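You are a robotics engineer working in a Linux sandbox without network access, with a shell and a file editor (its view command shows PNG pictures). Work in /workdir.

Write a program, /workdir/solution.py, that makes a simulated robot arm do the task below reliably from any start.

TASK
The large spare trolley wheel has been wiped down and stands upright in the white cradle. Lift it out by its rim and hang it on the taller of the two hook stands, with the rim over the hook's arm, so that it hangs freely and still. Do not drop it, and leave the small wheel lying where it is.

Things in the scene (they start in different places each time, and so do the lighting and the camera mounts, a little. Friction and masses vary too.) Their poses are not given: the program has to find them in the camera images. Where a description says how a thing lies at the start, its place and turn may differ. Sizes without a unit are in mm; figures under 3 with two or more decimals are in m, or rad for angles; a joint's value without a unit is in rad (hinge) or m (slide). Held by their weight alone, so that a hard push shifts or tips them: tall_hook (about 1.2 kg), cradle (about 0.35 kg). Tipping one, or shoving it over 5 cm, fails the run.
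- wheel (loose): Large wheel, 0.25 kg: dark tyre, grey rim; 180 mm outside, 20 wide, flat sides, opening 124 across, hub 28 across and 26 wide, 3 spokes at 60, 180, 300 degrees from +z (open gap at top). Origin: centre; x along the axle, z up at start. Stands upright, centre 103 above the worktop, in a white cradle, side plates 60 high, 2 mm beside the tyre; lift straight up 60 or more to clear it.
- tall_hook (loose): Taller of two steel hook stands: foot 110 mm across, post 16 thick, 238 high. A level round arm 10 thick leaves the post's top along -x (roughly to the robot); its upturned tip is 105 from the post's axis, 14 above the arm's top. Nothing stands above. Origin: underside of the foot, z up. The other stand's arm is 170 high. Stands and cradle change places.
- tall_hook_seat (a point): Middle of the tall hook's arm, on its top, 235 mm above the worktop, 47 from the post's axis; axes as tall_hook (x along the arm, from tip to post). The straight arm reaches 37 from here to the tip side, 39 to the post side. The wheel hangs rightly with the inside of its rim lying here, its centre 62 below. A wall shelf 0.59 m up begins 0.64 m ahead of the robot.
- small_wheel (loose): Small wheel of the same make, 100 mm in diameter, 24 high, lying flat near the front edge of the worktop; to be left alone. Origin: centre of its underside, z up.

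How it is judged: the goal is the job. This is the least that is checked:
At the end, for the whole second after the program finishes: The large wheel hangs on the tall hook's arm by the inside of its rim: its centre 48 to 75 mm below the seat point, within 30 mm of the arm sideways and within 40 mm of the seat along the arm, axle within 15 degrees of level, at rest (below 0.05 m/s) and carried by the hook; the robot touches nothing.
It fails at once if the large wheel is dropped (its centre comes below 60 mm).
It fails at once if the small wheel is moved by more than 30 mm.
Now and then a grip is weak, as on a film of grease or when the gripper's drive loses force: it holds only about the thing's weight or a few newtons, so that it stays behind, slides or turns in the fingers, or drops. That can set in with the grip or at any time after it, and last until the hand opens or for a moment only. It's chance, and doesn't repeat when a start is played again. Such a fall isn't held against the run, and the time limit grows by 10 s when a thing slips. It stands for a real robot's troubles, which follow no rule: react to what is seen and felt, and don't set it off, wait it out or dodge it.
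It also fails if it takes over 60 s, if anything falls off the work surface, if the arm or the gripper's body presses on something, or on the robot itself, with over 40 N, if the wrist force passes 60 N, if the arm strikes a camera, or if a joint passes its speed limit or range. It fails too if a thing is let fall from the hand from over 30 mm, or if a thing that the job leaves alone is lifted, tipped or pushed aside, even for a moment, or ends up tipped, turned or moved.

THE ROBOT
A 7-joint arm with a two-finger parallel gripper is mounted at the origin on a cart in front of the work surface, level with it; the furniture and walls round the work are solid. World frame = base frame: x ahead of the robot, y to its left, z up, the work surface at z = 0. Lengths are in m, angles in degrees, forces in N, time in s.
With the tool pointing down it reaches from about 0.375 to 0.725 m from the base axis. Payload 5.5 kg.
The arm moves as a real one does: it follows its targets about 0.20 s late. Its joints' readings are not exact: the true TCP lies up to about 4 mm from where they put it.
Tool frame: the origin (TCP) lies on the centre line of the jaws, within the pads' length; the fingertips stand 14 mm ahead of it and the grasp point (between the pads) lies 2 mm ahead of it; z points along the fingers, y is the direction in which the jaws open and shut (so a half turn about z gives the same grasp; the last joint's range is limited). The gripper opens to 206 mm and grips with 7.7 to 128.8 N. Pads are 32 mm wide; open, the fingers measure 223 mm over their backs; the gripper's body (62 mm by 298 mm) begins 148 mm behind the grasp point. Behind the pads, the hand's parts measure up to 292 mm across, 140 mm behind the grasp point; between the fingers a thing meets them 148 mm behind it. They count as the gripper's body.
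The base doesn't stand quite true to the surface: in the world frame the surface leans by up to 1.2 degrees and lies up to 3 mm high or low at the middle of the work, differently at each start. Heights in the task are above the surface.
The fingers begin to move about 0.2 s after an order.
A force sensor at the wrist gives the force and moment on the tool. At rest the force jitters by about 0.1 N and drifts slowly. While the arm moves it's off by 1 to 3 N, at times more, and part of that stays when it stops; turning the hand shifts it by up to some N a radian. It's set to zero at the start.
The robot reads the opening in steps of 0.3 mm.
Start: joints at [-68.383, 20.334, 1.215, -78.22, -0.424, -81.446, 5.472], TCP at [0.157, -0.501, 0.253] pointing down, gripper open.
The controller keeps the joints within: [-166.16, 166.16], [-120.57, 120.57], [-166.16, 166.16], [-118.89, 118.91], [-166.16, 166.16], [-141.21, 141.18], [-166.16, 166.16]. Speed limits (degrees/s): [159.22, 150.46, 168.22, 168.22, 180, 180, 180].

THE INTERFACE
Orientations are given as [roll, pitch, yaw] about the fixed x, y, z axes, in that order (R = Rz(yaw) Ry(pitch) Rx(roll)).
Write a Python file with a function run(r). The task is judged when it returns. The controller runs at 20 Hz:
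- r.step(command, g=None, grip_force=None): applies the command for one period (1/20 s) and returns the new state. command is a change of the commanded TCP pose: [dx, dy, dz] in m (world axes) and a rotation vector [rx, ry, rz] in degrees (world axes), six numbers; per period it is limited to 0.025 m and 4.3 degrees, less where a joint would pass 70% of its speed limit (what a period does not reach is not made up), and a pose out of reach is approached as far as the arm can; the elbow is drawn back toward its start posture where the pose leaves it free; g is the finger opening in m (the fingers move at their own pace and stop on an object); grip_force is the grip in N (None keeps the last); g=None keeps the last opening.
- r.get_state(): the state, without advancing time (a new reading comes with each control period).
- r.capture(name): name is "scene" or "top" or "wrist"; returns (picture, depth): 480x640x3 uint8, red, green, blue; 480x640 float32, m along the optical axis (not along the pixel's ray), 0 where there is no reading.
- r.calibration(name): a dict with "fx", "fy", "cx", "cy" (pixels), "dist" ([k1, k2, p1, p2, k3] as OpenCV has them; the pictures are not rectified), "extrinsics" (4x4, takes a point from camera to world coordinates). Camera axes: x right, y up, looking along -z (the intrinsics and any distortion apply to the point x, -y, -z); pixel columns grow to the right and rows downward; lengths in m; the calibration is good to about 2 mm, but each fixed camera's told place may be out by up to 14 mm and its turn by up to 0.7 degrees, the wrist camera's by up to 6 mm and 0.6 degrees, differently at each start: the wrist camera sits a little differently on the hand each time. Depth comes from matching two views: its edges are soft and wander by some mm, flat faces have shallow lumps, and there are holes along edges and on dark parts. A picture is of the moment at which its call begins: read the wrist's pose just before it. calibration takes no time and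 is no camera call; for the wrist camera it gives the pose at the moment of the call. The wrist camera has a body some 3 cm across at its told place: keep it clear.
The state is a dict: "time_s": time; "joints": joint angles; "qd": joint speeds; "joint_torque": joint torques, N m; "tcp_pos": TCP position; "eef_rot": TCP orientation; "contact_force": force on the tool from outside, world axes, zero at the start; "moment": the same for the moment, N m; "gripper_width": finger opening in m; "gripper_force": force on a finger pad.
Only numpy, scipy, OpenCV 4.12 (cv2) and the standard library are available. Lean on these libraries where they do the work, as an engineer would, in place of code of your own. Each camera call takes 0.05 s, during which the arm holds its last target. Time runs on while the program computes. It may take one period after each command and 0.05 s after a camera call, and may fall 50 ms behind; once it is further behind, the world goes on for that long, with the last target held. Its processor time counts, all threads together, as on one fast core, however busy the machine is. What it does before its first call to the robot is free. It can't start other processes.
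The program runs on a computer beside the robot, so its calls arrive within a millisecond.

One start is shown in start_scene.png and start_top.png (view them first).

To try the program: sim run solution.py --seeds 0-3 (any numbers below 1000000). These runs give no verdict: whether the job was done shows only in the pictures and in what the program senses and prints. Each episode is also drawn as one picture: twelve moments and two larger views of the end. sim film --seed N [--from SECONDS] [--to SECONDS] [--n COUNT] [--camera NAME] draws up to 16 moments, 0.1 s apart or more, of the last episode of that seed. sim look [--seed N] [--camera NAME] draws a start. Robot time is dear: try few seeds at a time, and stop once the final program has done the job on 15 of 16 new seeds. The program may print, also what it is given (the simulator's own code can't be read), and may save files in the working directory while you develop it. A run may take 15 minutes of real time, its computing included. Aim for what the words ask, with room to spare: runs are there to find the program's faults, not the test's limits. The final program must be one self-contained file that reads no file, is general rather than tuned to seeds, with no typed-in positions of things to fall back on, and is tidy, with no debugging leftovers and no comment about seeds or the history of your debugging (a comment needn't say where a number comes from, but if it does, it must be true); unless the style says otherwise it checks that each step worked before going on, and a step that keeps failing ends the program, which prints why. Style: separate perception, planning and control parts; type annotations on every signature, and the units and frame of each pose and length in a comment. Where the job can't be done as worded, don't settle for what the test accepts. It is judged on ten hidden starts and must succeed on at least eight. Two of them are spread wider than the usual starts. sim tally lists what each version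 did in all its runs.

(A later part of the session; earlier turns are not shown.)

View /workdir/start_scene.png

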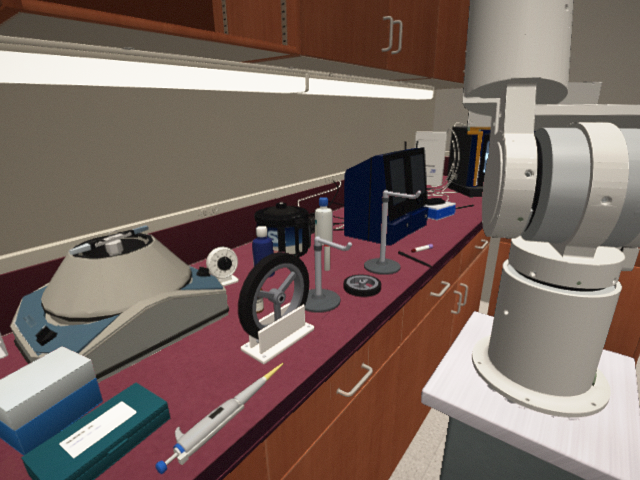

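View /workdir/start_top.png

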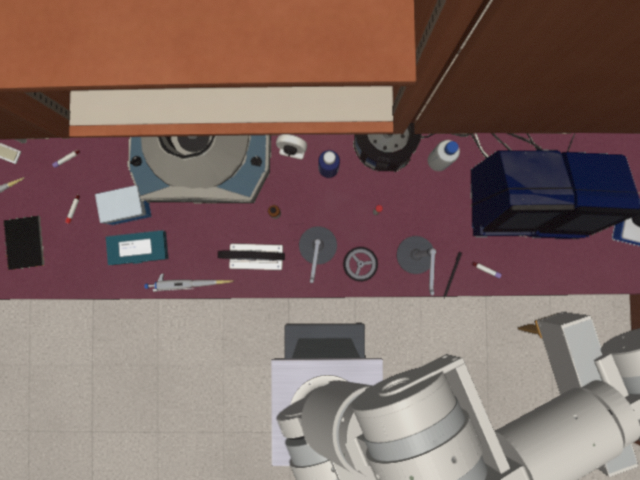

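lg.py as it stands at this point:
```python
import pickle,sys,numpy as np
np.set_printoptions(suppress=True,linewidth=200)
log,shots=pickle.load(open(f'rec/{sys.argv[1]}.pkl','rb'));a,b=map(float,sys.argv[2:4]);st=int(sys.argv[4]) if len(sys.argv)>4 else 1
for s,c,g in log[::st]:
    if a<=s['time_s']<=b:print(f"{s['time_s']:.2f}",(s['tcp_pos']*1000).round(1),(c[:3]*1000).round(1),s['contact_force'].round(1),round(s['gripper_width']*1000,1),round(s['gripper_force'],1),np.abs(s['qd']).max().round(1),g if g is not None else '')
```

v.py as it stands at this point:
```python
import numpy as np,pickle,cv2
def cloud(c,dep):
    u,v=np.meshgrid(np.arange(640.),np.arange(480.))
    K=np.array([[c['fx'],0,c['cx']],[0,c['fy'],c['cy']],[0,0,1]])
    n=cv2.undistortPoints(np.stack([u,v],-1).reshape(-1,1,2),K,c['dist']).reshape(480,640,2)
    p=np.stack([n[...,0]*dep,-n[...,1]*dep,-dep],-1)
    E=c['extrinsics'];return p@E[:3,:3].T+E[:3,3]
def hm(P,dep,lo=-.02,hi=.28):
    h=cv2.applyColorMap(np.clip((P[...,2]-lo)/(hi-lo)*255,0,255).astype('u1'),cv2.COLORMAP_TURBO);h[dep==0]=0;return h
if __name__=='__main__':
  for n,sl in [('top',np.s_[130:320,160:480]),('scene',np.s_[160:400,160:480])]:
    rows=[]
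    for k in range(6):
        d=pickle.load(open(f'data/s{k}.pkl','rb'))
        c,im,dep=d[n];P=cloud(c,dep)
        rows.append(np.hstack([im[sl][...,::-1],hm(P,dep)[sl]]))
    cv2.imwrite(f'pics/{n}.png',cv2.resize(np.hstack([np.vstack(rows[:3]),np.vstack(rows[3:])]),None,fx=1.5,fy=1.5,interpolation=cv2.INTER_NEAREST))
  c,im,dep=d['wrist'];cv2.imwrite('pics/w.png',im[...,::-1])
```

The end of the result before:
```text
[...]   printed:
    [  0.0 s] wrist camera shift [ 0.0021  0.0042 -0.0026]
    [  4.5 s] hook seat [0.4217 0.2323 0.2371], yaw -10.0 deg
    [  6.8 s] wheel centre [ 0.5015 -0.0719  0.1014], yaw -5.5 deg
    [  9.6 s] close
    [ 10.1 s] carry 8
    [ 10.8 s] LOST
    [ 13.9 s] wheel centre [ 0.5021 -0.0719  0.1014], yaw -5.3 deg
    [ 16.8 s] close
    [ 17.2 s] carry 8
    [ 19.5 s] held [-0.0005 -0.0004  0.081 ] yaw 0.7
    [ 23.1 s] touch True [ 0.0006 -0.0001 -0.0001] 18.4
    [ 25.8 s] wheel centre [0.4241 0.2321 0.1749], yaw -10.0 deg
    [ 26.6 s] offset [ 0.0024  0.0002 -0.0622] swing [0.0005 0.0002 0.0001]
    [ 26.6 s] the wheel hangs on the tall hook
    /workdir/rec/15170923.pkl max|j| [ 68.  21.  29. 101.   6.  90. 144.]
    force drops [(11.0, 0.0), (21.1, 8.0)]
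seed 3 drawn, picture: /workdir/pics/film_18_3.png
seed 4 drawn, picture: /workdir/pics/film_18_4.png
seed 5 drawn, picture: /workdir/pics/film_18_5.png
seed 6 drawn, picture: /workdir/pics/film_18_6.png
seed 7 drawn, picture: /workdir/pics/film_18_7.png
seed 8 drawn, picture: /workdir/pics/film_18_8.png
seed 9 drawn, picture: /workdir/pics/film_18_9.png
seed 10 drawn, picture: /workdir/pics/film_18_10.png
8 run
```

```bash
cd /workdir; python3 lg.py 15140067 8.9 10; echo;python3 lg.py 15140067 16.4 17.4; echo; python3 lg.py 15132628 10.5 11.9; echo;python3 lg.py 15170923 9.9 10.8; echo; python3 lg.py 15120410 8.5 11.3; echo; python3 lg.py 15136674 5.9 7; echo; python3 lg.py 15170923 21.9 23.5; sim film --seed 8 --from 5.5 --to 6.8 --n 4 --camera top;sim film --seed 8 --from 5.5 --to 6.8 --n 4 --camera scene
```

View /workdir/pics/film_18_8.png

```text
8.90 [512.7 347.6 182.4] [0. 0. 0.] [-0.2  1.1  0.2] 50.1 0.0 1.5 
8.95 [512.7 347.5 182.3] [0. 0. 0.] [-0.2  1.1  0.3] 50.1 0.0 1.4 0.0
9.00 [512.6 347.5 182.1] [0. 0. 0.] [-0.2  1.   0.2] 50.1 0.0 1.4 
9.05 [512.5 347.4 182. ] [0. 0. 0.] [-0.5  1.1  0.3] 50.1 0.0 1.4 
9.10 [512.3 347.3 181.8] [0. 0. 0.] [-0.1  1.   0.4] 50.1 0.0 1.4 
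9.15 [512.2 347.1 181.6] [0. 0. 0.] [-0.2  1.2  0.4] 44.4 0.0 1.3 
9.20 [512.1 347.  181.5] [0. 0. 0.] [-0.4  1.3  0.4] 34.1 0.0 1.3 
9.25 [511.9 346.9 181.3] [0. 0. 0.] [-1.8  1.5  1.4] 22.2 2.1 1.0 
9.30 [511.8 346.9 181.2] [0. 0. 0.] [-0.6  2.1  5.9] 20.1 59.9 1.2 
9.35 [511.7 346.9 181.2] [0. 0. 0.] [-0.3  2.5  8. ] 20.1 59.9 1.2 
9.40 [511.6 346.8 181.2] [0. 0. 0.] [0.1 3.  8.3] 20.1 59.9 1.1 
9.45 [511.5 346.8 181.2] [0. 0. 0.] [0.5 3.4 9.6] 20.1 59.9 1.1 
9.50 [511.5 346.8 181.1] [0.  0.  1.9] [0.3 2.9 9.8] 20.1 59.9 1.1 
9.55 [511.5 346.8 181.2] [0.  0.  3.7] [0.1 2.5 6.9] 20.1 59.9 1.0 
9.60 [511.6 347.  181.3] [0.  0.  5.6] [-1.1  0.8 -2.1] 20.1 59.9 1.1 
9.65 [512.2 347.5 182. ] [ -0.7  -0.8 -11.3] [ 0.7  1.7 -3.9] 20.1 59.9 3.5 
9.70 [512.4 347.7 183.4] [0. 0. 0.] [-0.9  0.6 -2.5] 20.1 59.9 4.6 
9.75 [513.  348.2 184.4] [0. 0. 0.] [ 0.6  2.4 -1.7] 20.1 59.9 1.2 
9.80 [512.9 348.  184.4] [0. 0. 0.] [-0.3  1.  -3.5] 20.1 59.9 1.9 
9.85 [512.8 347.6 184.4] [0. 0. 0.] [-0.1  1.1 -3. ] 20.1 59.9 2.0 
9.90 [512.5 346.9 184.1] [0. 0. 0.] [-1.   0.6 -2.9] 20.1 59.9 1.7 0.038
9.95 [512.3 346.6 183.6] [0. 0. 0.] [-0.3  0.8 -3.2] 20.1 59.9 2.0 
10.00 [512.1 346.5 183. ] [0. 0. 0.] [-0.2  1.  -3.3] 20.1 59.9 1.6 

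16.40 [512.7 347.5 182. ] [0. 0. 0.] [-1.6  1.5  9.2] 20.1 59.9 0.2 
16.45 [512.7 347.5 182. ] [0. 0. 0.] [-1.7  1.7  8.6] 20.1 59.9 0.2 
16.50 [512.7 347.5 182. ] [0. 0. 0.] [-1.6  2.   8.1] 20.1 59.9 0.3 
16.55 [512.7 347.5 182. ] [0.  0.  1.9] [-1.7  2.   7.6] 20.1 59.9 0.2 
16.60 [512.7 347.4 182. ] [0.  0.  3.7] [-1.6  2.1  7.3] 20.1 59.9 0.1 
16.65 [512.7 347.5 182. ] [0.  0.  5.6] [-1.6  2.2  7.2] 20.1 59.9 0.1 
16.70 [512.7 347.5 182.1] [0.  0.  7.5] [-1.   2.3  1.3] 20.1 59.9 1.4 
16.75 [512.1 346.8 182.9] [0.  0.  9.4] [ 0.8  1.4 -4.8] 20.1 59.8 10.2 
16.80 [510.5 345.2 185.4] [ -0.5  -0.8 -22.5] [-0.5  0.8 -5. ] 20.1 59.8 17.9 
16.85 [510.3 344.6 189.6] [-0.1 -0.1 -4.1] [-3.3 -1.  -1.6] 20.1 59.9 11.7 
16.90 [512.7 346.4 192.5] [0. 0. 0.] [0.5 2.2 1.3] 20.1 59.8 2.6 
16.95 [513.9 347.5 192.2] [0. 0. 0.] [-1.5  2.1 -0.4] 20.1 59.9 8.5 
17.00 [514.3 348.1 190. ] [0. 0. 0.] [ 0.   2.3 -2. ] 20.1 59.9 9.4 
17.05 [513.3 347.5 187.2] [0. 0. 0.] [ 0.8  2.  -3.2] 20.1 59.8 9.0 
17.10 [511.6 346.6 184.7] [0. 0. 0.] [-0.7  0.8 -4.3] 20.1 59.8 6.5 
17.15 [510.5 346.2 183.3] [0. 0. 0.] [ 1.5  4.6 12.3] 20.1 59.9 3.0 
17.20 [511.1 346.7 183. ] [0. 0. 0.] [ 0.7  3.3 10.6] 20.1 59.9 1.4 
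17.25 [511.2 346.8 183. ] [0. 0. 0.] [-0.2  2.6 10.2] 20.1 59.9 0.1 
17.30 [511.2 346.8 183. ] [0. 0. 0.] [-0.3  2.8 10.2] 20.1 59.9 0.0 
17.35 [511.2 346.8 183. ] [0. 0. 0.] [-0.3  2.8 10.3] 20.1 59.9 0.1 
17.40 [511.2 346.8 183. ] [0. 0. 0.] [-0.6  2.3  9.5] 20.1 59.9 0.5 0.038

10.53 [ 459.9 -205.2  176.8] [0. 0. 0.] [0.6 0.2 0.1] 50.1 0.0 1.0 
10.57 [ 459.9 -205.   176.7] [0. 0. 0.] [ 0.7  0.1 -0.1] 44.4 0.0 0.8 
10.62 [ 459.9 -204.8  176.6] [0. 0. 0.] [ 0.8  0.2 -0.2] 34.1 0.0 0.6 
10.68 [ 459.9 -204.8  176.5] [0. 0. 0.] [0.6 0.  0. ] 22.2 0.0 0.5 
10.72 [ 459.8 -204.9  176.4] [0. 0. 0.] [0.3 0.1 2.5] 20.1 60.0 0.5 
10.78 [ 459.8 -204.9  176.4] [0. 0. 0.] [0.1 0.4 4.4] 20.1 60.0 0.4 
10.82 [ 459.9 -204.9  176.4] [0. 0. 0.] [0.  0.5 5.4] 20.1 60.0 0.4 
10.88 [ 459.9 -204.9  176.3] [0. 0. 0.] [-0.2  0.4  6.5] 20.1 60.0 0.4 
10.93 [ 459.9 -204.9  176.3] [ 0.  -0.   1.9] [-0.4  0.1  7.5] 20.1 60.0 0.3 
10.97 [ 460.  -204.9  176.3] [0.  0.  3.7] [-0.4  0.1  8.5] 20.1 60.0 0.4 
11.03 [ 460.  -204.8  176.3] [0.  0.  5.6] [-0.6 -0.1  9.7] 20.1 60.0 0.5 
11.07 [ 460.1 -204.8  176.3] [0.  0.  7.5] [ 0.7 -1.1  8.5] 20.1 60.0 1.6 
11.12 [ 459.1 -204.2  177. ] [0.  0.  9.4] [ 2.  -0.3 -3.9] 19.8 60.0 9.9 
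11.18 [ 457.3 -203.2  179.7] [ 0.   0.  11.2] [ 1.8  0.2 -5.5] 19.8 60.0 17.8 
11.22 [ 456.2 -202.3  185.3] [ -1.5   0.9 -22.4] [ 1.  -0.  -5.4] 19.8 60.0 22.2 
11.28 [ 457.4 -202.7  192.8] [ -0.9   0.5 -13.5] [-2.2  2.  -0.9] 19.8 60.0 14.4 
11.32 [ 461.3 -204.3  197.9] [0. 0. 0.] [ 3.  -0.9  4. ] 20.1 60.0 3.6 
11.38 [ 463.4 -205.2  197.6] [0. 0. 0.] [1.1 0.  2.4] 20.1 60.0 14.9 
11.43 [ 463.6 -205.3  193.9] [0. 0. 0.] [ 2.4 -0.4 -0.8] 19.8 60.0 15.0 
11.47 [ 460.8 -204.5  189.1] [0. 0. 0.] [ 0.   0.3 -1.8] 19.8 59.9 14.6 
11.53 [ 457.4 -203.4  184.9] [0. 0. 0.] [-0.5  0.1 -3.4] 19.8 60.0 10.1 
11.57 [ 455.  -202.6  182.1] [0. 0. 0.] [-0.   0.5 -3.4] 19.8 60.0 4.5 
11.62 [ 454.7 -202.5  180.8] [0. 0. 0.] [ 0.4  0.6 -2.8] 19.8 60.0 2.2 
11.68 [ 455.2 -202.9  180.3] [0. 0. 0.] [ 0.8  0.1 -2.4] 19.8 60.0 1.6 
11.72 [ 455.5 -203.3  179.9] [0. 0. 0.] [ 0.6 -0.  -2.2] 19.8 60.0 1.0 
11.78 [ 455.5 -203.5  179.8] [0. 0. 0.] [ 0.5 -0.2 -2. ] 19.8 60.0 0.6 
11.82 [ 455.6 -203.5  179.7] [0. 0. 0.] [ 0.4 -0.2 -2. ] 19.8 60.0 0.5 
11.88 [ 455.8 -203.5  179.6] [0. 0. 0.] [ 0.6 -0.3 -1.9] 19.8 60.0 0.5 

9.90 [501.7 -72.3 182.1] [0. 0. 0.] [-2.   1.1  5.4] 20.1 59.7 0.2 
9.95 [501.7 -72.3 182. ] [0. 0. 0.] [-1.7  1.4  8.3] 20.1 59.7 0.1 
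10.00 [501.7 -72.3 182. ] [0. 0. 0.] [-1.6  1.5  9.2] 20.1 59.7 0.1 
10.05 [501.7 -72.3 182. ] [0. 0. 0.] [-1.5  1.5  8.7] 20.1 59.7 0.1 
10.10 [501.7 -72.3 182. ] [0.  0.  1.9] [-1.5  1.5  8.3] 20.1 59.7 0.1 
10.15 [501.7 -72.3 182. ] [0.  0.  3.7] [-1.4  1.4  8. ] 20.1 59.7 0.0 
10.20 [501.7 -72.3 182. ] [0.  0.  5.6] [-1.4  1.5  7.9] 20.1 59.7 0.1 
10.25 [501.6 -72.3 182.1] [0.  0.  7.5] [-0.2  0.7  2.8] 20.1 59.7 1.8 
10.30 [500.5 -72.2 182.7] [0.  0.  9.4] [ 0.7  0.4 -4.3] 20.1 59.7 10.5 
10.35 [498.3 -72.  185.2] [ -0.9  -0.3 -22.5] [ 1.7  0.1 -6.7] 20.1 59.7 17.7 
10.40 [497.9 -72.  189.7] [-0.2 -0.1 -4.3] [-2.6  0.5 -1.8] 20.1 59.7 10.9 
10.45 [501.  -72.1 193. ] [0. 0. 0.] [ 0.3  0.1 -0. ] 20.1 59.8 2.6 
10.50 [502.7 -72.2 192.9] [0. 0. 0.] [-0.1  0.1 -1.7] 20.1 59.8 9.1 
10.55 [503.7 -72.3 191.1] [0. 0. 0.] [ 1.2  0.2 -2.6] 20.1 59.7 9.9 
10.60 [502.9 -72.3 188.6] [0. 0. 0.] [ 1.   0.1 -3.8] 20.1 59.7 8.1 
10.65 [501.  -72.2 186.5] [0. 0. 0.] [-0.6  0.4 -4.2] 20.1 59.7 6.1 
10.70 [499.8 -72.1 185.1] [0. 0. 0.] [-0.4  0.5 -4.2] 20.1 59.7 3.1 
10.75 [499.7 -72.1 184.6] [0. 0. 0.] [-0.1  0.2 -3.2] 20.1 59.7 1.3 
10.80 [500.  -72.2 184.6] [0. 0. 0.] [ 0.3  0.4 -2.6] 20.1 59.7 1.0 

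8.54 [521.9 -23.7 180.3] [0. 0. 0.] [-0.1 -0.3 -0.3] 44.4 0.0 1.2 
8.59 [521.7 -23.7 180.1] [0. 0. 0.] [ 0.  -0.2 -0.4] 34.1 0.0 1.3 
8.64 [521.6 -23.7 180. ] [0. 0. 0.] [ 0.4  0.1 -0.4] 22.2 0.5 1.2 
8.69 [521.7 -23.7 179.9] [0. 0. 0.] [1.8 0.4 4.5] 20.1 60.0 1.2 
8.74 [521.7 -23.7 179.8] [0. 0. 0.] [1.6 0.5 6.8] 20.1 60.0 1.2 
8.79 [521.5 -23.7 179.8] [0. 0. 0.] [2.  0.6 7.8] 20.1 60.0 1.1 
8.84 [521.4 -23.7 179.8] [0. 0. 0.] [1.3 0.4 5.5] 20.1 48.1 1.2 
8.89 [521.2 -23.8 179.7] [0.  0.  1.9] [ 0.9 -0.   3.2] 20.3 30.6 1.1 
8.94 [521.1 -23.8 179.6] [0.  0.  3.7] [ 0.7 -0.   2.9] 20.3 29.0 1.1 
8.99 [521.2 -23.7 179.7] [0.  0.  5.6] [ 0.4 -0.2 -3.2] 20.3 28.8 1.4 
9.04 [522.  -23.6 180.4] [0.  0.  7.5] [ 1.1  0.5 -3.5] 20.3 28.8 3.9 
9.09 [521.7 -23.6 182.2] [0.  0.  9.4] [ 1.8  0.3 -5. ] 19.8 28.9 12.1 
9.14 [520.6 -23.7 185.3] [ 0.   0.  11.2] [ 1.3 -0.  -6.4] 19.8 28.8 17.5 
9.19 [520.  -23.8 190.6] [-0.6 -0.2 12.5] [ 0.5 -0.1 -5.8] 19.8 28.6 21.4 
9.24 [520.1 -23.9 198.3] [-2.4 -0.8 12.4] [ 0.2  0.1 -5.8] 19.8 28.8 25.3 
9.29 [520.2 -24.1 207.8] [-4.1 -1.4 10.5] [-0.  -0.4 -4.8] 19.8 28.8 29.1 
9.34 [520.1 -24.2 218.8] [-5.9 -2.   8.6] [ 0.  -0.3 -3.9] 19.8 28.8 30.2 
9.39 [519.7 -24.6 230.4] [-7.7 -2.6  6.7] [ 0.4 -0.4 -3.3] 19.8 28.8 28.4 
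9.44 [518.3 -25.2 241.6] [-9.5 -3.2  4.8] [ 0.9 -0.4 -2.2] 19.8 28.8 24.6 
9.49 [515.4 -25.7 251.6] [-11.2  -3.8   2.8] [ 2.  -0.7 -1.2] 19.8 28.8 19.7 
9.54 [510.5 -26.  259.9] [-13.   -4.5   0.9] [ 0.9  0.6 -3. ] 19.8 28.8 18.5 
9.59 [504.4 -27.4 267. ] [-14.2  -4.9  -0.4] [ 1.6  1.  -1.6] 19.8 28.8 21.3 
9.64 [496.4 -30.4 272.5] [-14.2  -4.9  -0.4] [ 2.2  1.7 -1.4] 19.8 28.8 24.1 
9.69 [485.7 -34.8 276. ] [-14.2  -4.9  -0.4] [ 3.4 -0.2 -0.9] 19.8 28.8 28.3 
9.74 [471.4 -39.9 277.6] [-14.2  -4.9  -0.4] [ 2.9 -0.3 -1.4] 19.8 28.8 34.6 
9.79 [455.2 -45.3 278. ] [-14.2  -4.9  -0.4] [-1.1  0.6 -2.9] 19.8 28.8 37.5 
9.84 [439.4 -50.7 277.8] [-14.2  -4.9  -0.4] [-0.5 -0.8 -3.2] 19.8 28.8 37.7 
9.89 [424.7 -55.9 277.6] [-14.2  -4.9  -0.4] [ 0.6 -0.6 -3.8] 19.8 28.8 36.6 
9.94 [410.3 -61.  277.4] [-14.2  -4.9  -0.4] [-0.1 -0.9 -3.3] 19.8 28.8 35.0 
9.99 [396.1 -65.9 277.3] [-14.2  -4.9  -0.4] [ 0.1 -0.6 -5.3] 19.8 28.8 33.5 
10.04 [382.1 -70.5 277.1] [-14.2  -4.9  -0.4] [ 0.1  0.6 -4. ] 19.8 28.8 32.2 
10.09 [368.1 -74.6 276.9] [-13.6  -5.3  -0.3] [ 0.6 -0.1 -4. ] 19.8 28.8 31.1 
10.14 [354.2 -78.3 276.6] [-11.7  -6.5  -0.3] [-0.6  0.4 -3.8] 19.8 28.8 30.1 
10.19 [340.3 -82.1 276.2] [-9.9 -7.8 -0.3] [-0.1  1.3 -3.8] 19.8 28.8 28.2 
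10.24 [327.  -87.  275.9] [-8.  -9.1 -0.2] [-0.1 -0.1 -3.6] 19.8 28.8 25.9 
10.29 [314.7 -93.1 275.6] [ -6.1 -10.3  -0.2] [-1.3 -0.4 -2.8] 19.8 28.8 22.0 
10.34 [ 304.1 -100.   275.3] [ -4.3 -11.6  -0.1] [-1.7  0.6 -4. ] 19.8 28.8 20.2 
10.39 [ 295.1 -108.   275.1] [ -2.4 -12.9  -0.1] [-1.5  2.  -4. ] 19.8 28.8 26.2 
10.44 [ 287.7 -117.1  275. ] [ -0.6 -14.1  -0. ] [-2.7  0.5 -4.5] 19.8 28.8 32.4 
10.49 [ 281.6 -127.2  274.8] [  0.7 -15.    0. ] [-2.6  1.  -3.1] 19.8 28.8 38.7 
10.54 [ 276.3 -138.5  274.5] [  0.6 -13.7   0. ] [-2.   1.9 -3. ] 19.8 28.8 44.4 
10.59 [ 272.7 -151.7  274.5] [  0.6 -11.9   0. ] [-2.   0.9 -4.2] 19.8 28.8 48.0 
10.64 [ 271.2 -166.1  274.7] [  0.5 -10.    0. ] [-2.1 -0.8 -4.4] 19.8 28.8 48.3 
10.69 [ 271.2 -179.8  275. ] [ 0.4 -8.1  0. ] [-0.7 -0.9 -3.5] 19.8 28.8 45.9 
10.74 [ 271.8 -192.6  275.1] [ 0.3 -6.3  0. ] [ 0.4 -0.5 -4.4] 19.8 28.8 41.7 
10.79 [ 272.4 -204.3  275.2] [ 0.2 -4.4  0. ] [-0.3 -1.3 -3.9] 19.8 28.8 36.3 
10.84 [ 272.8 -214.4  275. ] [ 0.1 -2.5  0. ] [ 0.3 -1.5 -4.1] 19.8 28.8 30.2 
10.89 [ 272.9 -222.5  274.8] [ 0.  -0.6  0. ] [ 0.2 -2.1 -4.3] 19.8 28.8 23.8 
10.94 [ 272.8 -228.7  274.6] [0. 0. 0.] [ 0.2 -2.  -3.7] 19.8 28.8 17.3 
10.99 [ 272.7 -233.1  274.4] [0. 0. 0.] [ 1.2 -1.3 -3.6] 19.8 28.8 12.6 
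11.04 [ 272.3 -236.3  274.3] [0. 0. 0.] [ 0.5 -1.2 -3.4] 19.8 28.8 9.2 
11.09 [ 271.5 -238.4  274.2] [0. 0. 0.] [-0.  -1.3 -4. ] 19.8 28.8 6.9 
11.19 [ 271.2 -239.9  274.1] [0.4 0.1 0.6] [-0.3 -0.3 -3.6] 19.8 28.8 4.4 
11.24 [ 271.9 -239.9  274. ] [1.4 0.2 0.6] [-0.1 -0.3 -3.6] 19.8 28.8 4.7 
11.29 [ 272.6 -239.7  273.9] [2.4 0.2 0.6] [-0.2 -0.2 -3.9] 19.8 28.8 4.6 

5.94 [ 541.6 -223.5  310.5] [0. 0. 0.] [-0.7  0.9  0.1] 50.1 0.0 0.6 
5.99 [ 541.5 -223.8  310.4] [0. 0. 0.] [-0.6  0.7 -0.2] 50.1 0.0 0.6 
6.04 [ 541.4 -224.1  310.4] [0. 0. 0.] [-0.8  0.7 -0.1] 50.1 0.0 0.7 
6.09 [ 541.3 -224.4  310.4] [0. 0. 0.] [-0.8  0.6 -0. ] 50.1 0.0 0.6 
6.19 [ 541.2 -224.9  310.5] [0. 0. 0.] [-0.7  0.8  0. ] 50.1 0.0 0.6 0.05
6.24 [ 541.1 -225.1  310.5] [ 0.6 -1.8  0. ] [-0.7  0.7 -0. ] 50.1 0.0 0.5 
6.29 [ 541.1 -225.3  310.5] [ 1.3 -3.5  0. ] [-0.8  0.8  0. ] 50.1 0.0 0.5 
6.34 [ 541.1 -225.5  310.5] [ 1.9 -5.3  0. ] [-0.8  1.2 -0.1] 50.1 0.0 2.3 
6.39 [ 541.6 -225.8  310.6] [ 2.5 -7.1  0. ] [-1.   2.1 -0.1] 50.1 0.0 5.7 
6.44 [ 542.5 -227.3  310.7] [ 2.7 -7.6 -1.3] [-1.1  2.4 -0.1] 50.1 0.0 10.7 
6.49 [ 543.8 -230.7  310.8] [ 2.7 -7.6 -3.1] [-0.8  3.1  0.3] 50.1 0.0 16.1 
6.54 [ 545.8 -236.8  310.8] [ 2.7 -7.6 -5. ] [-1.4  1.9  0.1] 50.1 0.0 20.0 
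6.59 [ 548.6 -244.6  310.2] [ 2.7 -7.6 -6.9] [-0.6  1.5  1.1] 50.1 0.0 20.6 
6.64 [ 552.2 -252.6  308.2] [ 2.1 -5.9 -8.8] [-0.2  1.2  1.9] 50.1 0.0 17.9 
6.69 [ 554.8 -260.   304.3] [  1.5  -4.1 -10.6] [1.  0.8 1. ] 50.1 0.0 16.5 
6.74 [ 556.2 -266.6  298.4] [  0.8  -2.3 -11.3] [-1.1  1.4  2.2] 49.9 0.0 15.3 

21.90 [421.7 231.3 260.1] [ 0.   0.  -0.2] [ 0.2  0.2 -3. ] 20.6 8.0 1.7 
21.95 [421.8 231.4 259.9] [ 0.   0.  -0.2] [ 0.3  0.2 -3.1] 20.6 8.0 1.6 
22.00 [421.8 231.4 259.7] [ 0.   0.  -0.2] [ 0.1  0.2 -3.1] 20.6 8.0 1.6 
22.05 [421.9 231.4 259.6] [ 0.   0.  -0.2] [ 0.   0.2 -3.1] 20.6 8.0 1.6 
22.10 [421.9 231.5 259.4] [ 0.   0.  -0.2] [ 0.   0.3 -3.1] 20.6 8.0 1.6 
22.15 [422.  231.6 259.2] [ 0.   0.  -0.2] [ 0.1  0.2 -3.1] 20.6 8.0 1.5 
22.20 [422.1 231.6 259. ] [ 0.   0.  -0.2] [ 0.2  0.2 -3.3] 20.6 8.0 1.5 
22.25 [422.2 231.7 258.9] [ 0.   0.  -0.2] [ 0.2  0.3 -3.1] 20.6 8.0 1.5 
22.30 [422.3 231.7 258.7] [ 0.   0.  -0.2] [ 0.1  0.3 -2.9] 20.6 8.0 1.5 
22.35 [422.4 231.8 258.5] [ 0.   0.  -0.2] [ 0.1  0.4 -2.9] 20.6 8.0 1.5 
22.40 [422.5 231.9 258.4] [ 0.   0.  -0.2] [ 0.   0.5 -3.2] 20.6 8.0 1.4 
22.45 [422.6 232.  258.2] [ 0.   0.  -0.2] [ 0.2  0.3 -3.2] 20.6 8.0 1.4 
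22.50 [422.7 232.  258.1] [ 0.   0.  -0.2] [ 0.2  0.4 -3.1] 20.6 8.0 1.4 
22.55 [422.8 232.1 257.9] [ 0.   0.  -0.2] [ 0.2  0.3 -3.2] 20.6 8.0 1.3 
22.60 [422.9 232.2 257.7] [ 0.   0.  -0.2] [ 0.1  0.5 -3. ] 20.6 8.0 1.3 
22.65 [422.9 232.2 257.5] [ 0.   0.  -0.2] [ 0.4  0.4 -2.9] 20.6 8.0 1.3 
22.70 [422.8 232.1 257.1] [ 0.   0.  -0.2] [ 0.3  0.4 -3.2] 20.6 8.0 1.3 
22.75 [422.5 231.9 256.6] [ 0.   0.  -0.2] [ 0.4  0.4 -3. ] 20.6 8.0 1.3 
22.80 [422.3 231.7 256.2] [ 0.   0.  -0.2] [0.6 1.  2. ] 20.6 8.0 1.2 
22.85 [422.3 231.7 256. ] [ 0.7 -0.   1.8] [-1.4  1.6 11.8] 20.6 8.0 1.2 
22.90 [422.3 231.7 256. ] [0. 0. 0.] [-0.3  2.2 12.2] 20.6 8.0 1.1 
22.95 [422.2 231.7 256. ] [0. 0. 0.] [ 0.6  3.3 14. ] 20.6 8.0 0.9 
23.00 [422.2 231.6 255.9] [0. 0. 0.] [ 1.3  3.9 15.7] 20.6 8.0 0.8 
23.05 [422.1 231.5 255.8] [0. 0. 0.] [ 1.1  3.9 15.6] 20.6 8.0 0.9 
23.10 [422.1 231.5 255.8] [0. 0. 0.] [ 1.   4.  15.7] 20.6 8.0 0.9 
23.15 [422.2 231.5 255.8] [0. 0. 0.] [ 0.8  3.7 13.4] 20.6 8.0 1.0 
23.20 [422.3 231.6 255.8] [0. 0. 0.] [ 0.2  3.3 12.9] 20.6 8.0 1.0 0.038
23.25 [422.3 231.6 255.8] [0. 0. 0.] [-0.3  3.2 14.1] 20.6 8.0 1.0 
23.30 [422.3 231.6 255.8] [0. 0. 0.] [-0.5  3.1 14.4] 20.6 8.0 0.9 
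23.35 [422.3 231.6 255.8] [0. 0. 0.] [-0.8  3.  14.2] 20.6 8.0 0.9 
23.40 [422.2 231.4 255.6] [0. 0. 0.] [0.4 0.9 0.9] 26.3 0.0 1.1 
23.45 [422.2 231.2 255.4] [0. 0. 0.] [-0.   0.4 -0. ] 33.6 0.0 1.0 
23.50 [422.1 231.1 255.2] [0. 0. 0.] [-0.1  0.4 -0.1] 36.6 0.0 0.9 
picture: /workdir/pics/part_0_8.png
picture: /workdir/pics/part_1_8.png
```

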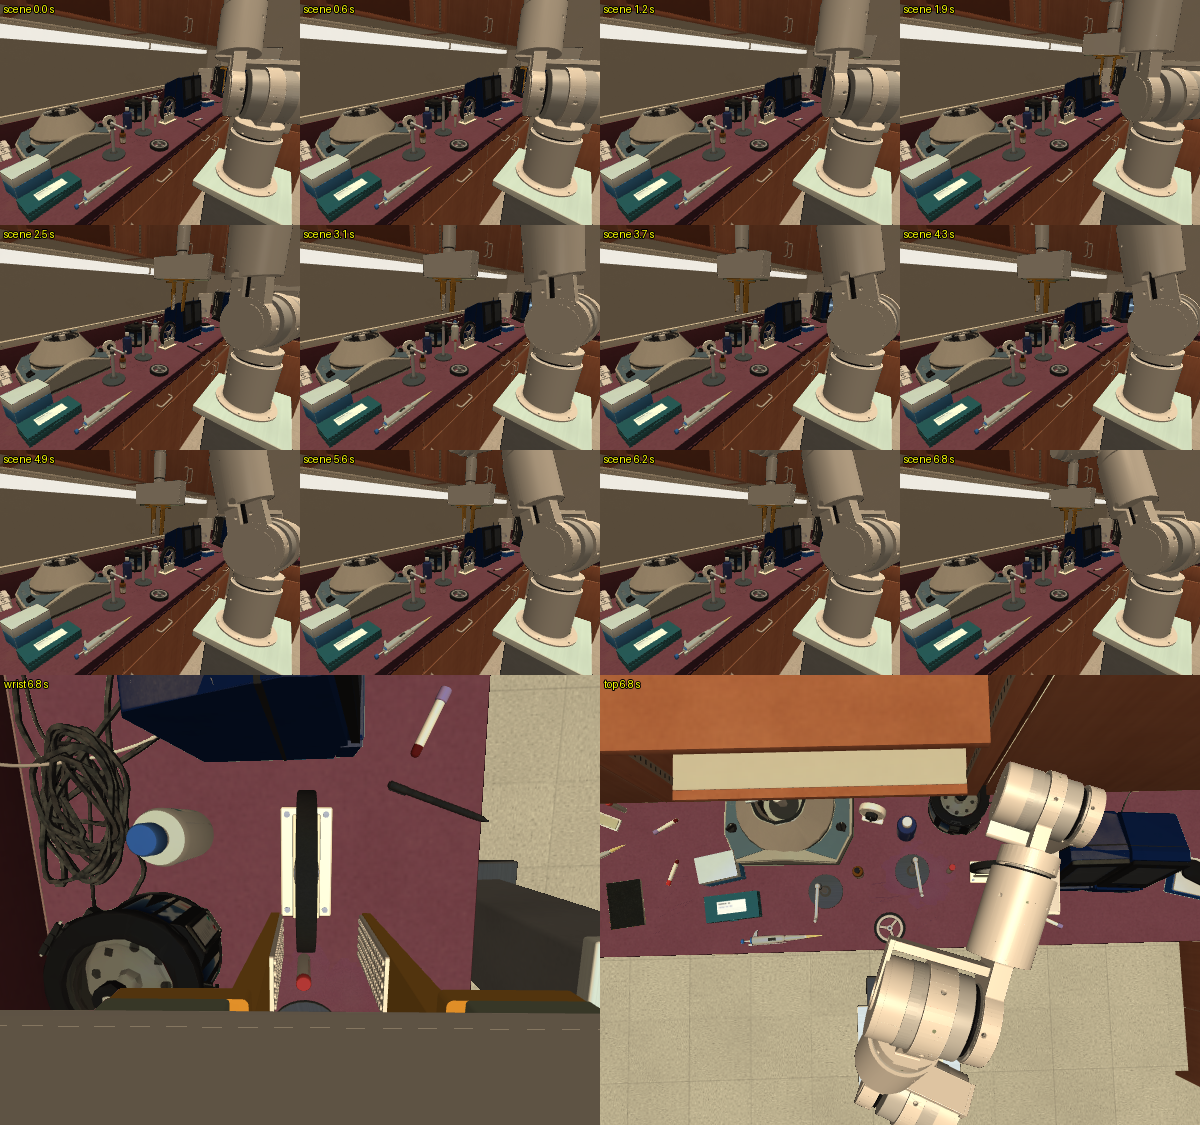

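```bash
cd /workdir; cat > v6.py <<'E'
from v import *
import glob
from scipy.spatial.transform import Rotation as Ro
from scipy.optimize import least_squares
np.set_printoptions(suppress=True,linewidth=200,precision=3)
# kinematics
Q=[];Pp=[];RR=[]
for f in glob.glob('rec/*.pkl'):
    log,shots=pickle.load(open(f,'rb'))
    for s,_,_ in log[::15]:Q.append(np.radians(s['joints']));Pp.append(s['tcp_pos']);RR.append(s['eef_rot'])
Q=np.array(Q);Pp=np.array(Pp);RR=Ro.from_euler('xyz',RR,degrees=True).as_matrix()
import itertools
best=None
for sg in itertools.product([1,-1],repeat=7):
    R=np.tile(np.eye(3),(len(Q),1,1));Rs=[R]
    for i in range(7):
        R=R@Ro.from_euler('zy'[i%2],sg[i]*Q[:,i:i+1]).as_matrix();Rs.append(R)
    e=np.std(np.transpose(R,(0,2,1))@RR,0).sum()
    if best is None or e<best[0]:best=(e,sg,Rs)
print(best[:2]);Rs=best[2]
A=np.concatenate(Rs,2).reshape(-1,24);x=np.linalg.lstsq(A,Pp.ravel(),rcond=1e-5)[0];print(x.reshape(8,3),np.abs(A@x-Pp.ravel()).max())
# cabinet
ims=[]
for k in (1,4):
    d=pickle.load(open(f'data/s{k}.pkl','rb'));row=[]
    for n in ('scene','top'):
        c,im,dep=d[n];P=cloud(c,dep)[dep>0];P=P[(P[:,2]>.5)&(P[:,0]>.55)&(P[:,0]<.9)]
        H=np.full((140,300),9.);i=((1.2-P[:,2])/.005).astype(int);j=((.7-P[:,1])/.005).astype(int);m=(i>=0)&(i<140)&(j>=0)&(j<300)
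        np.minimum.at(H,(i[m],j[m]),P[m,0]);o=cv2.applyColorMap(np.clip((H-.58)/.15*255,0,255).astype('u1'),cv2.COLORMAP_TURBO);o[H>8]=0
        o=cv2.resize(o,None,fx=2,fy=2,interpolation=0);o[::40,::5]=255;o[::5,::40]=255;row.append(o)
        for y in np.arange(-.6,.5,.1):
            q=P[(abs(P[:,1]-y)<.05)&(P[:,2]>.6)&(P[:,2]<.95)]
            print(f'{y:.1f}:{np.percentile(q[:,0],5):.3f}' if len(q)>30 else '-',end=' ')
        print()
    ims.append(np.hstack(row))
# wrist housing
log,shots=pickle.load(open('rec/15170923.pkl','rb'));row=[]
for n,s,c,im,dep in shots[3:]:
    if n=='top':
        P=cloud(c,dep)[dep>0]-s['tcp_pos'];P=P[P[:,2]>.1];print(s['tcp_pos'],s['joints'])
        az=np.arctan2(s['tcp_pos'][1],s['tcp_pos'][0]);P=Ro.from_euler('z',-az).apply(P)
        for a,b,b0 in((1,0,.15),(0,2,.7)):
            o=np.zeros((560,600,3),'u1');i=((b0-P[:,b])/.00125).astype(int);j=(300+P[:,a]/.00125).astype(int);m=(i>=0)&(i<560)&(j>=0)&(j<600)
            o[i[m],j[m]]=cv2.applyColorMap(np.clip(P[m,2]/.7*255,0,255).astype('u1'),cv2.COLORMAP_TURBO)[:,0];o[::40,::5]=255;o[::5,20::40]=255;row.append(o)
cv2.imwrite('pics/a.png',np.vstack(ims+[np.hstack(row)]))
E
python3 v6.py
```

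View /workdir/pics/a.png

```text
(np.float64(2.326304978680879e-15), (1, 1, 1, -1, 1, -1, 1))
[[ 0.     0.     0.166]
 [-0.     0.05   0.166]
 [ 0.     0.05   0.229]
 [-0.    -0.041  0.229]
 [ 0.    -0.041  0.183]
 [-0.    -0.032  0.183]
 [-0.    -0.032  0.228]
 [ 0.    -0.     0.228]] 8.881784197001252e-16
-0.6:0.608 -0.5:0.623 -0.4:0.623 -0.3:0.623 -0.2:0.624 -0.1:0.629 -0.0:0.628 0.1:0.630 0.2:0.630 0.3:0.627 0.4:0.625 
- -0.5:0.626 -0.4:0.624 -0.3:0.623 -0.2:0.623 -0.1:0.625 -0.0:0.633 0.1:0.633 0.2:0.632 0.3:0.633 0.4:0.630 
-0.6:0.642 -0.5:0.652 -0.4:0.652 -0.3:0.653 -0.2:0.651 -0.1:0.655 -0.0:0.655 0.1:0.651 0.2:0.650 0.3:0.649 0.4:0.648 
- -0.5:0.633 -0.4:0.634 -0.3:0.635 -0.2:0.635 -0.1:0.638 -0.0:0.647 0.1:0.647 0.2:0.648 0.3:0.649 0.4:0.647 
[ 0.501 -0.072  0.232] [ -2.356  18.916  -0.839 -83.626   0.317 -77.469  92.277]
```

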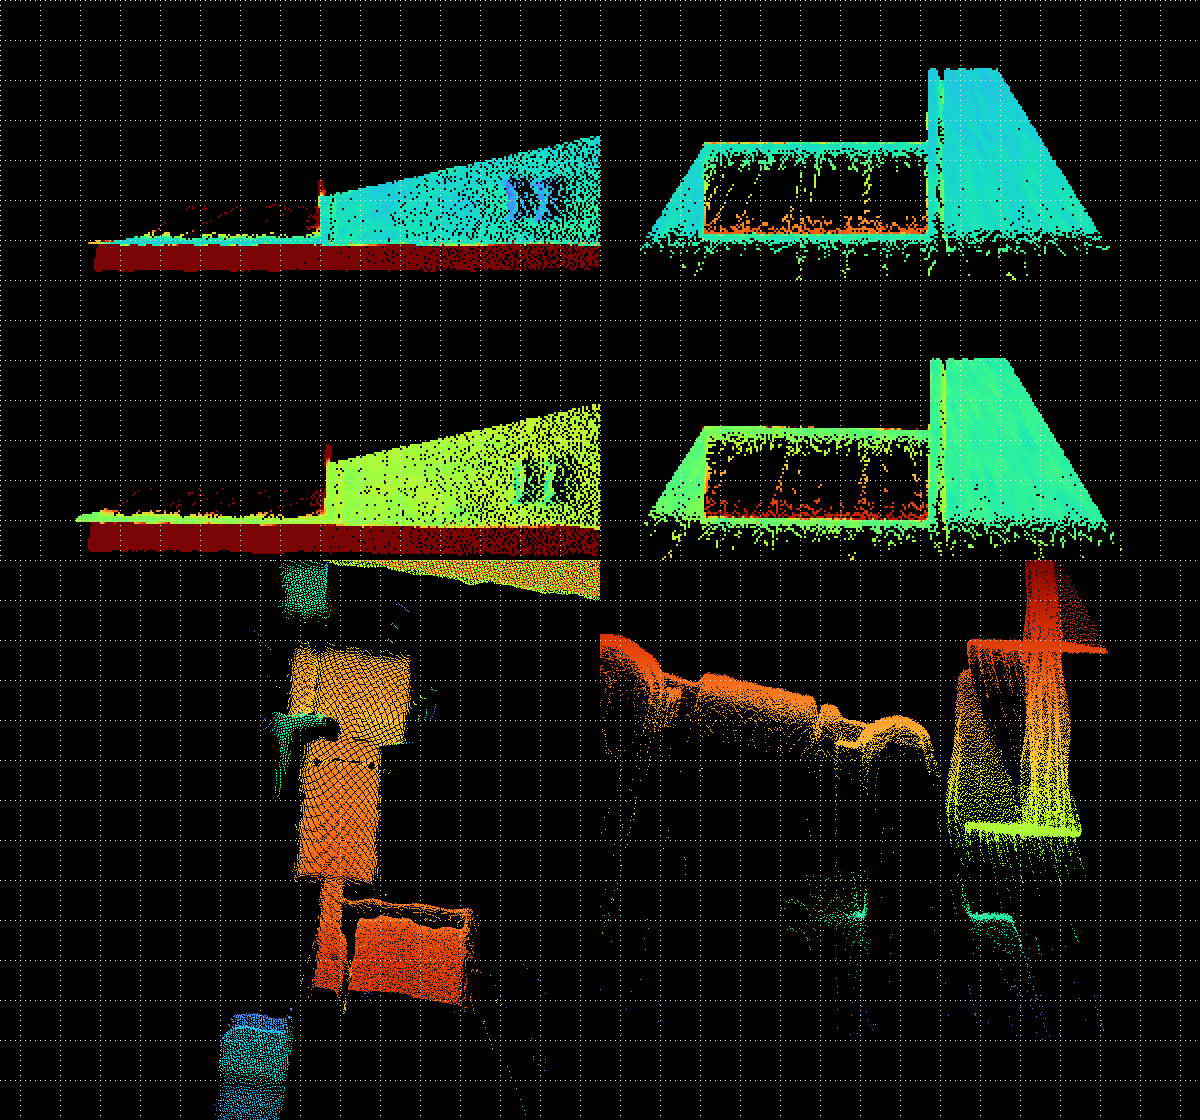

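```bash
cd /workdir; cat > v7.py <<'E'
import pickle,glob,numpy as np,solution as S
class R:
    def __init__(s,sh):s.sh=sh
    def get_state(s):return s.sh[1]
    def calibration(s,n):return s.sh[2]
    def capture(s,n):return s.sh[3:]
for f in sorted(glob.glob('rec/*.pkl')):
    log,shots=pickle.load(open(f,'rb'));L=[l[0] for l in log]
    P=np.array([s['tcp_pos'] for s in L]);h=np.array([s['eef_rot'][2]+s['joints'][6] for s in L]);az=np.degrees(np.arctan2(P[:,1],P[:,0]))
    sl=[S.fit_worktop(S.Cameras(R(sh)).cloud(sh[0],2)).coefficients[0].round(4) for sh in shots[1:5]]
    m=P[:,0]>.44;hr=np.radians(h)
    ext=P[:,0]+.053*np.cos(hr)+np.maximum(-.14*np.sin(hr),.02*np.sin(hr));i=ext.argmax()
    print(f,'h-az',(h-az)[m].min().round(1),(h-az)[m].max().round(1),'ext',ext[i].round(3),P[i].round(3),h[i].round(1),[float(x) for x in sl])
E
python3 v7.py
```

```text
rec/15017516.pkl h-az 5.1 13.1 ext 0.56 [0.503 0.107 0.264] 18.0 [-0.0059, -0.0048, 0.0084, 0.0061]
rec/15022127.pkl h-az 4.9 6.9 ext 0.505 [0.449 0.135 0.216] 22.4 [-0.0155, -0.0137, -0.0178, -0.0151]
rec/15028068.pkl h-az 4.1 12.2 ext 0.602 [ 0.545 -0.112  0.31 ] -1.7 [0.0056, 0.0065, 0.0054, 0.0056]
rec/15120410.pkl h-az 5.7 8.7 ext 0.58 [ 0.526 -0.024  0.214] 4.0 [0.0156, 0.0264, 0.0216, 0.0225]
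rec/15123281.pkl h-az 4.8 13.4 ext 0.606 [ 0.5   -0.282  0.251] -24.5 [-0.0077, -0.006, -0.0106, -0.0169]
rec/15132628.pkl h-az 4.0 13.0 ext 0.56 [ 0.464 -0.205  0.194] -19.6 [-0.0006, -0.0009, -0.0003, -0.0037]
rec/15136674.pkl h-az 7.4 10.4 ext 0.65 [ 0.556 -0.267  0.298] -18.2 [-0.0074, 0.0032, -0.013, -0.0142]
rec/15140067.pkl h-az 6.5 11.9 ext 0.572 [0.521 0.39  0.316] 44.7 [-0.0132, -0.0151, -0.0113, -0.0077]
rec/15148978.pkl h-az 5.4 8.3 ext 0.595 [0.538 0.079 0.311] 15.8 [0.0165, 0.0056, 0.0068, 0.0087]
rec/15167926.pkl h-az 5.9 14.4 ext 0.647 [ 0.592 -0.003  0.196] 6.0 [-0.012, -0.0058, -0.0143, -0.015]
rec/15170923.pkl h-az 4.7 8.7 ext 0.565 [ 0.504 -0.072  0.191] -3.4 [-0.0172, -0.0102, -0.0083, -0.0097]
```

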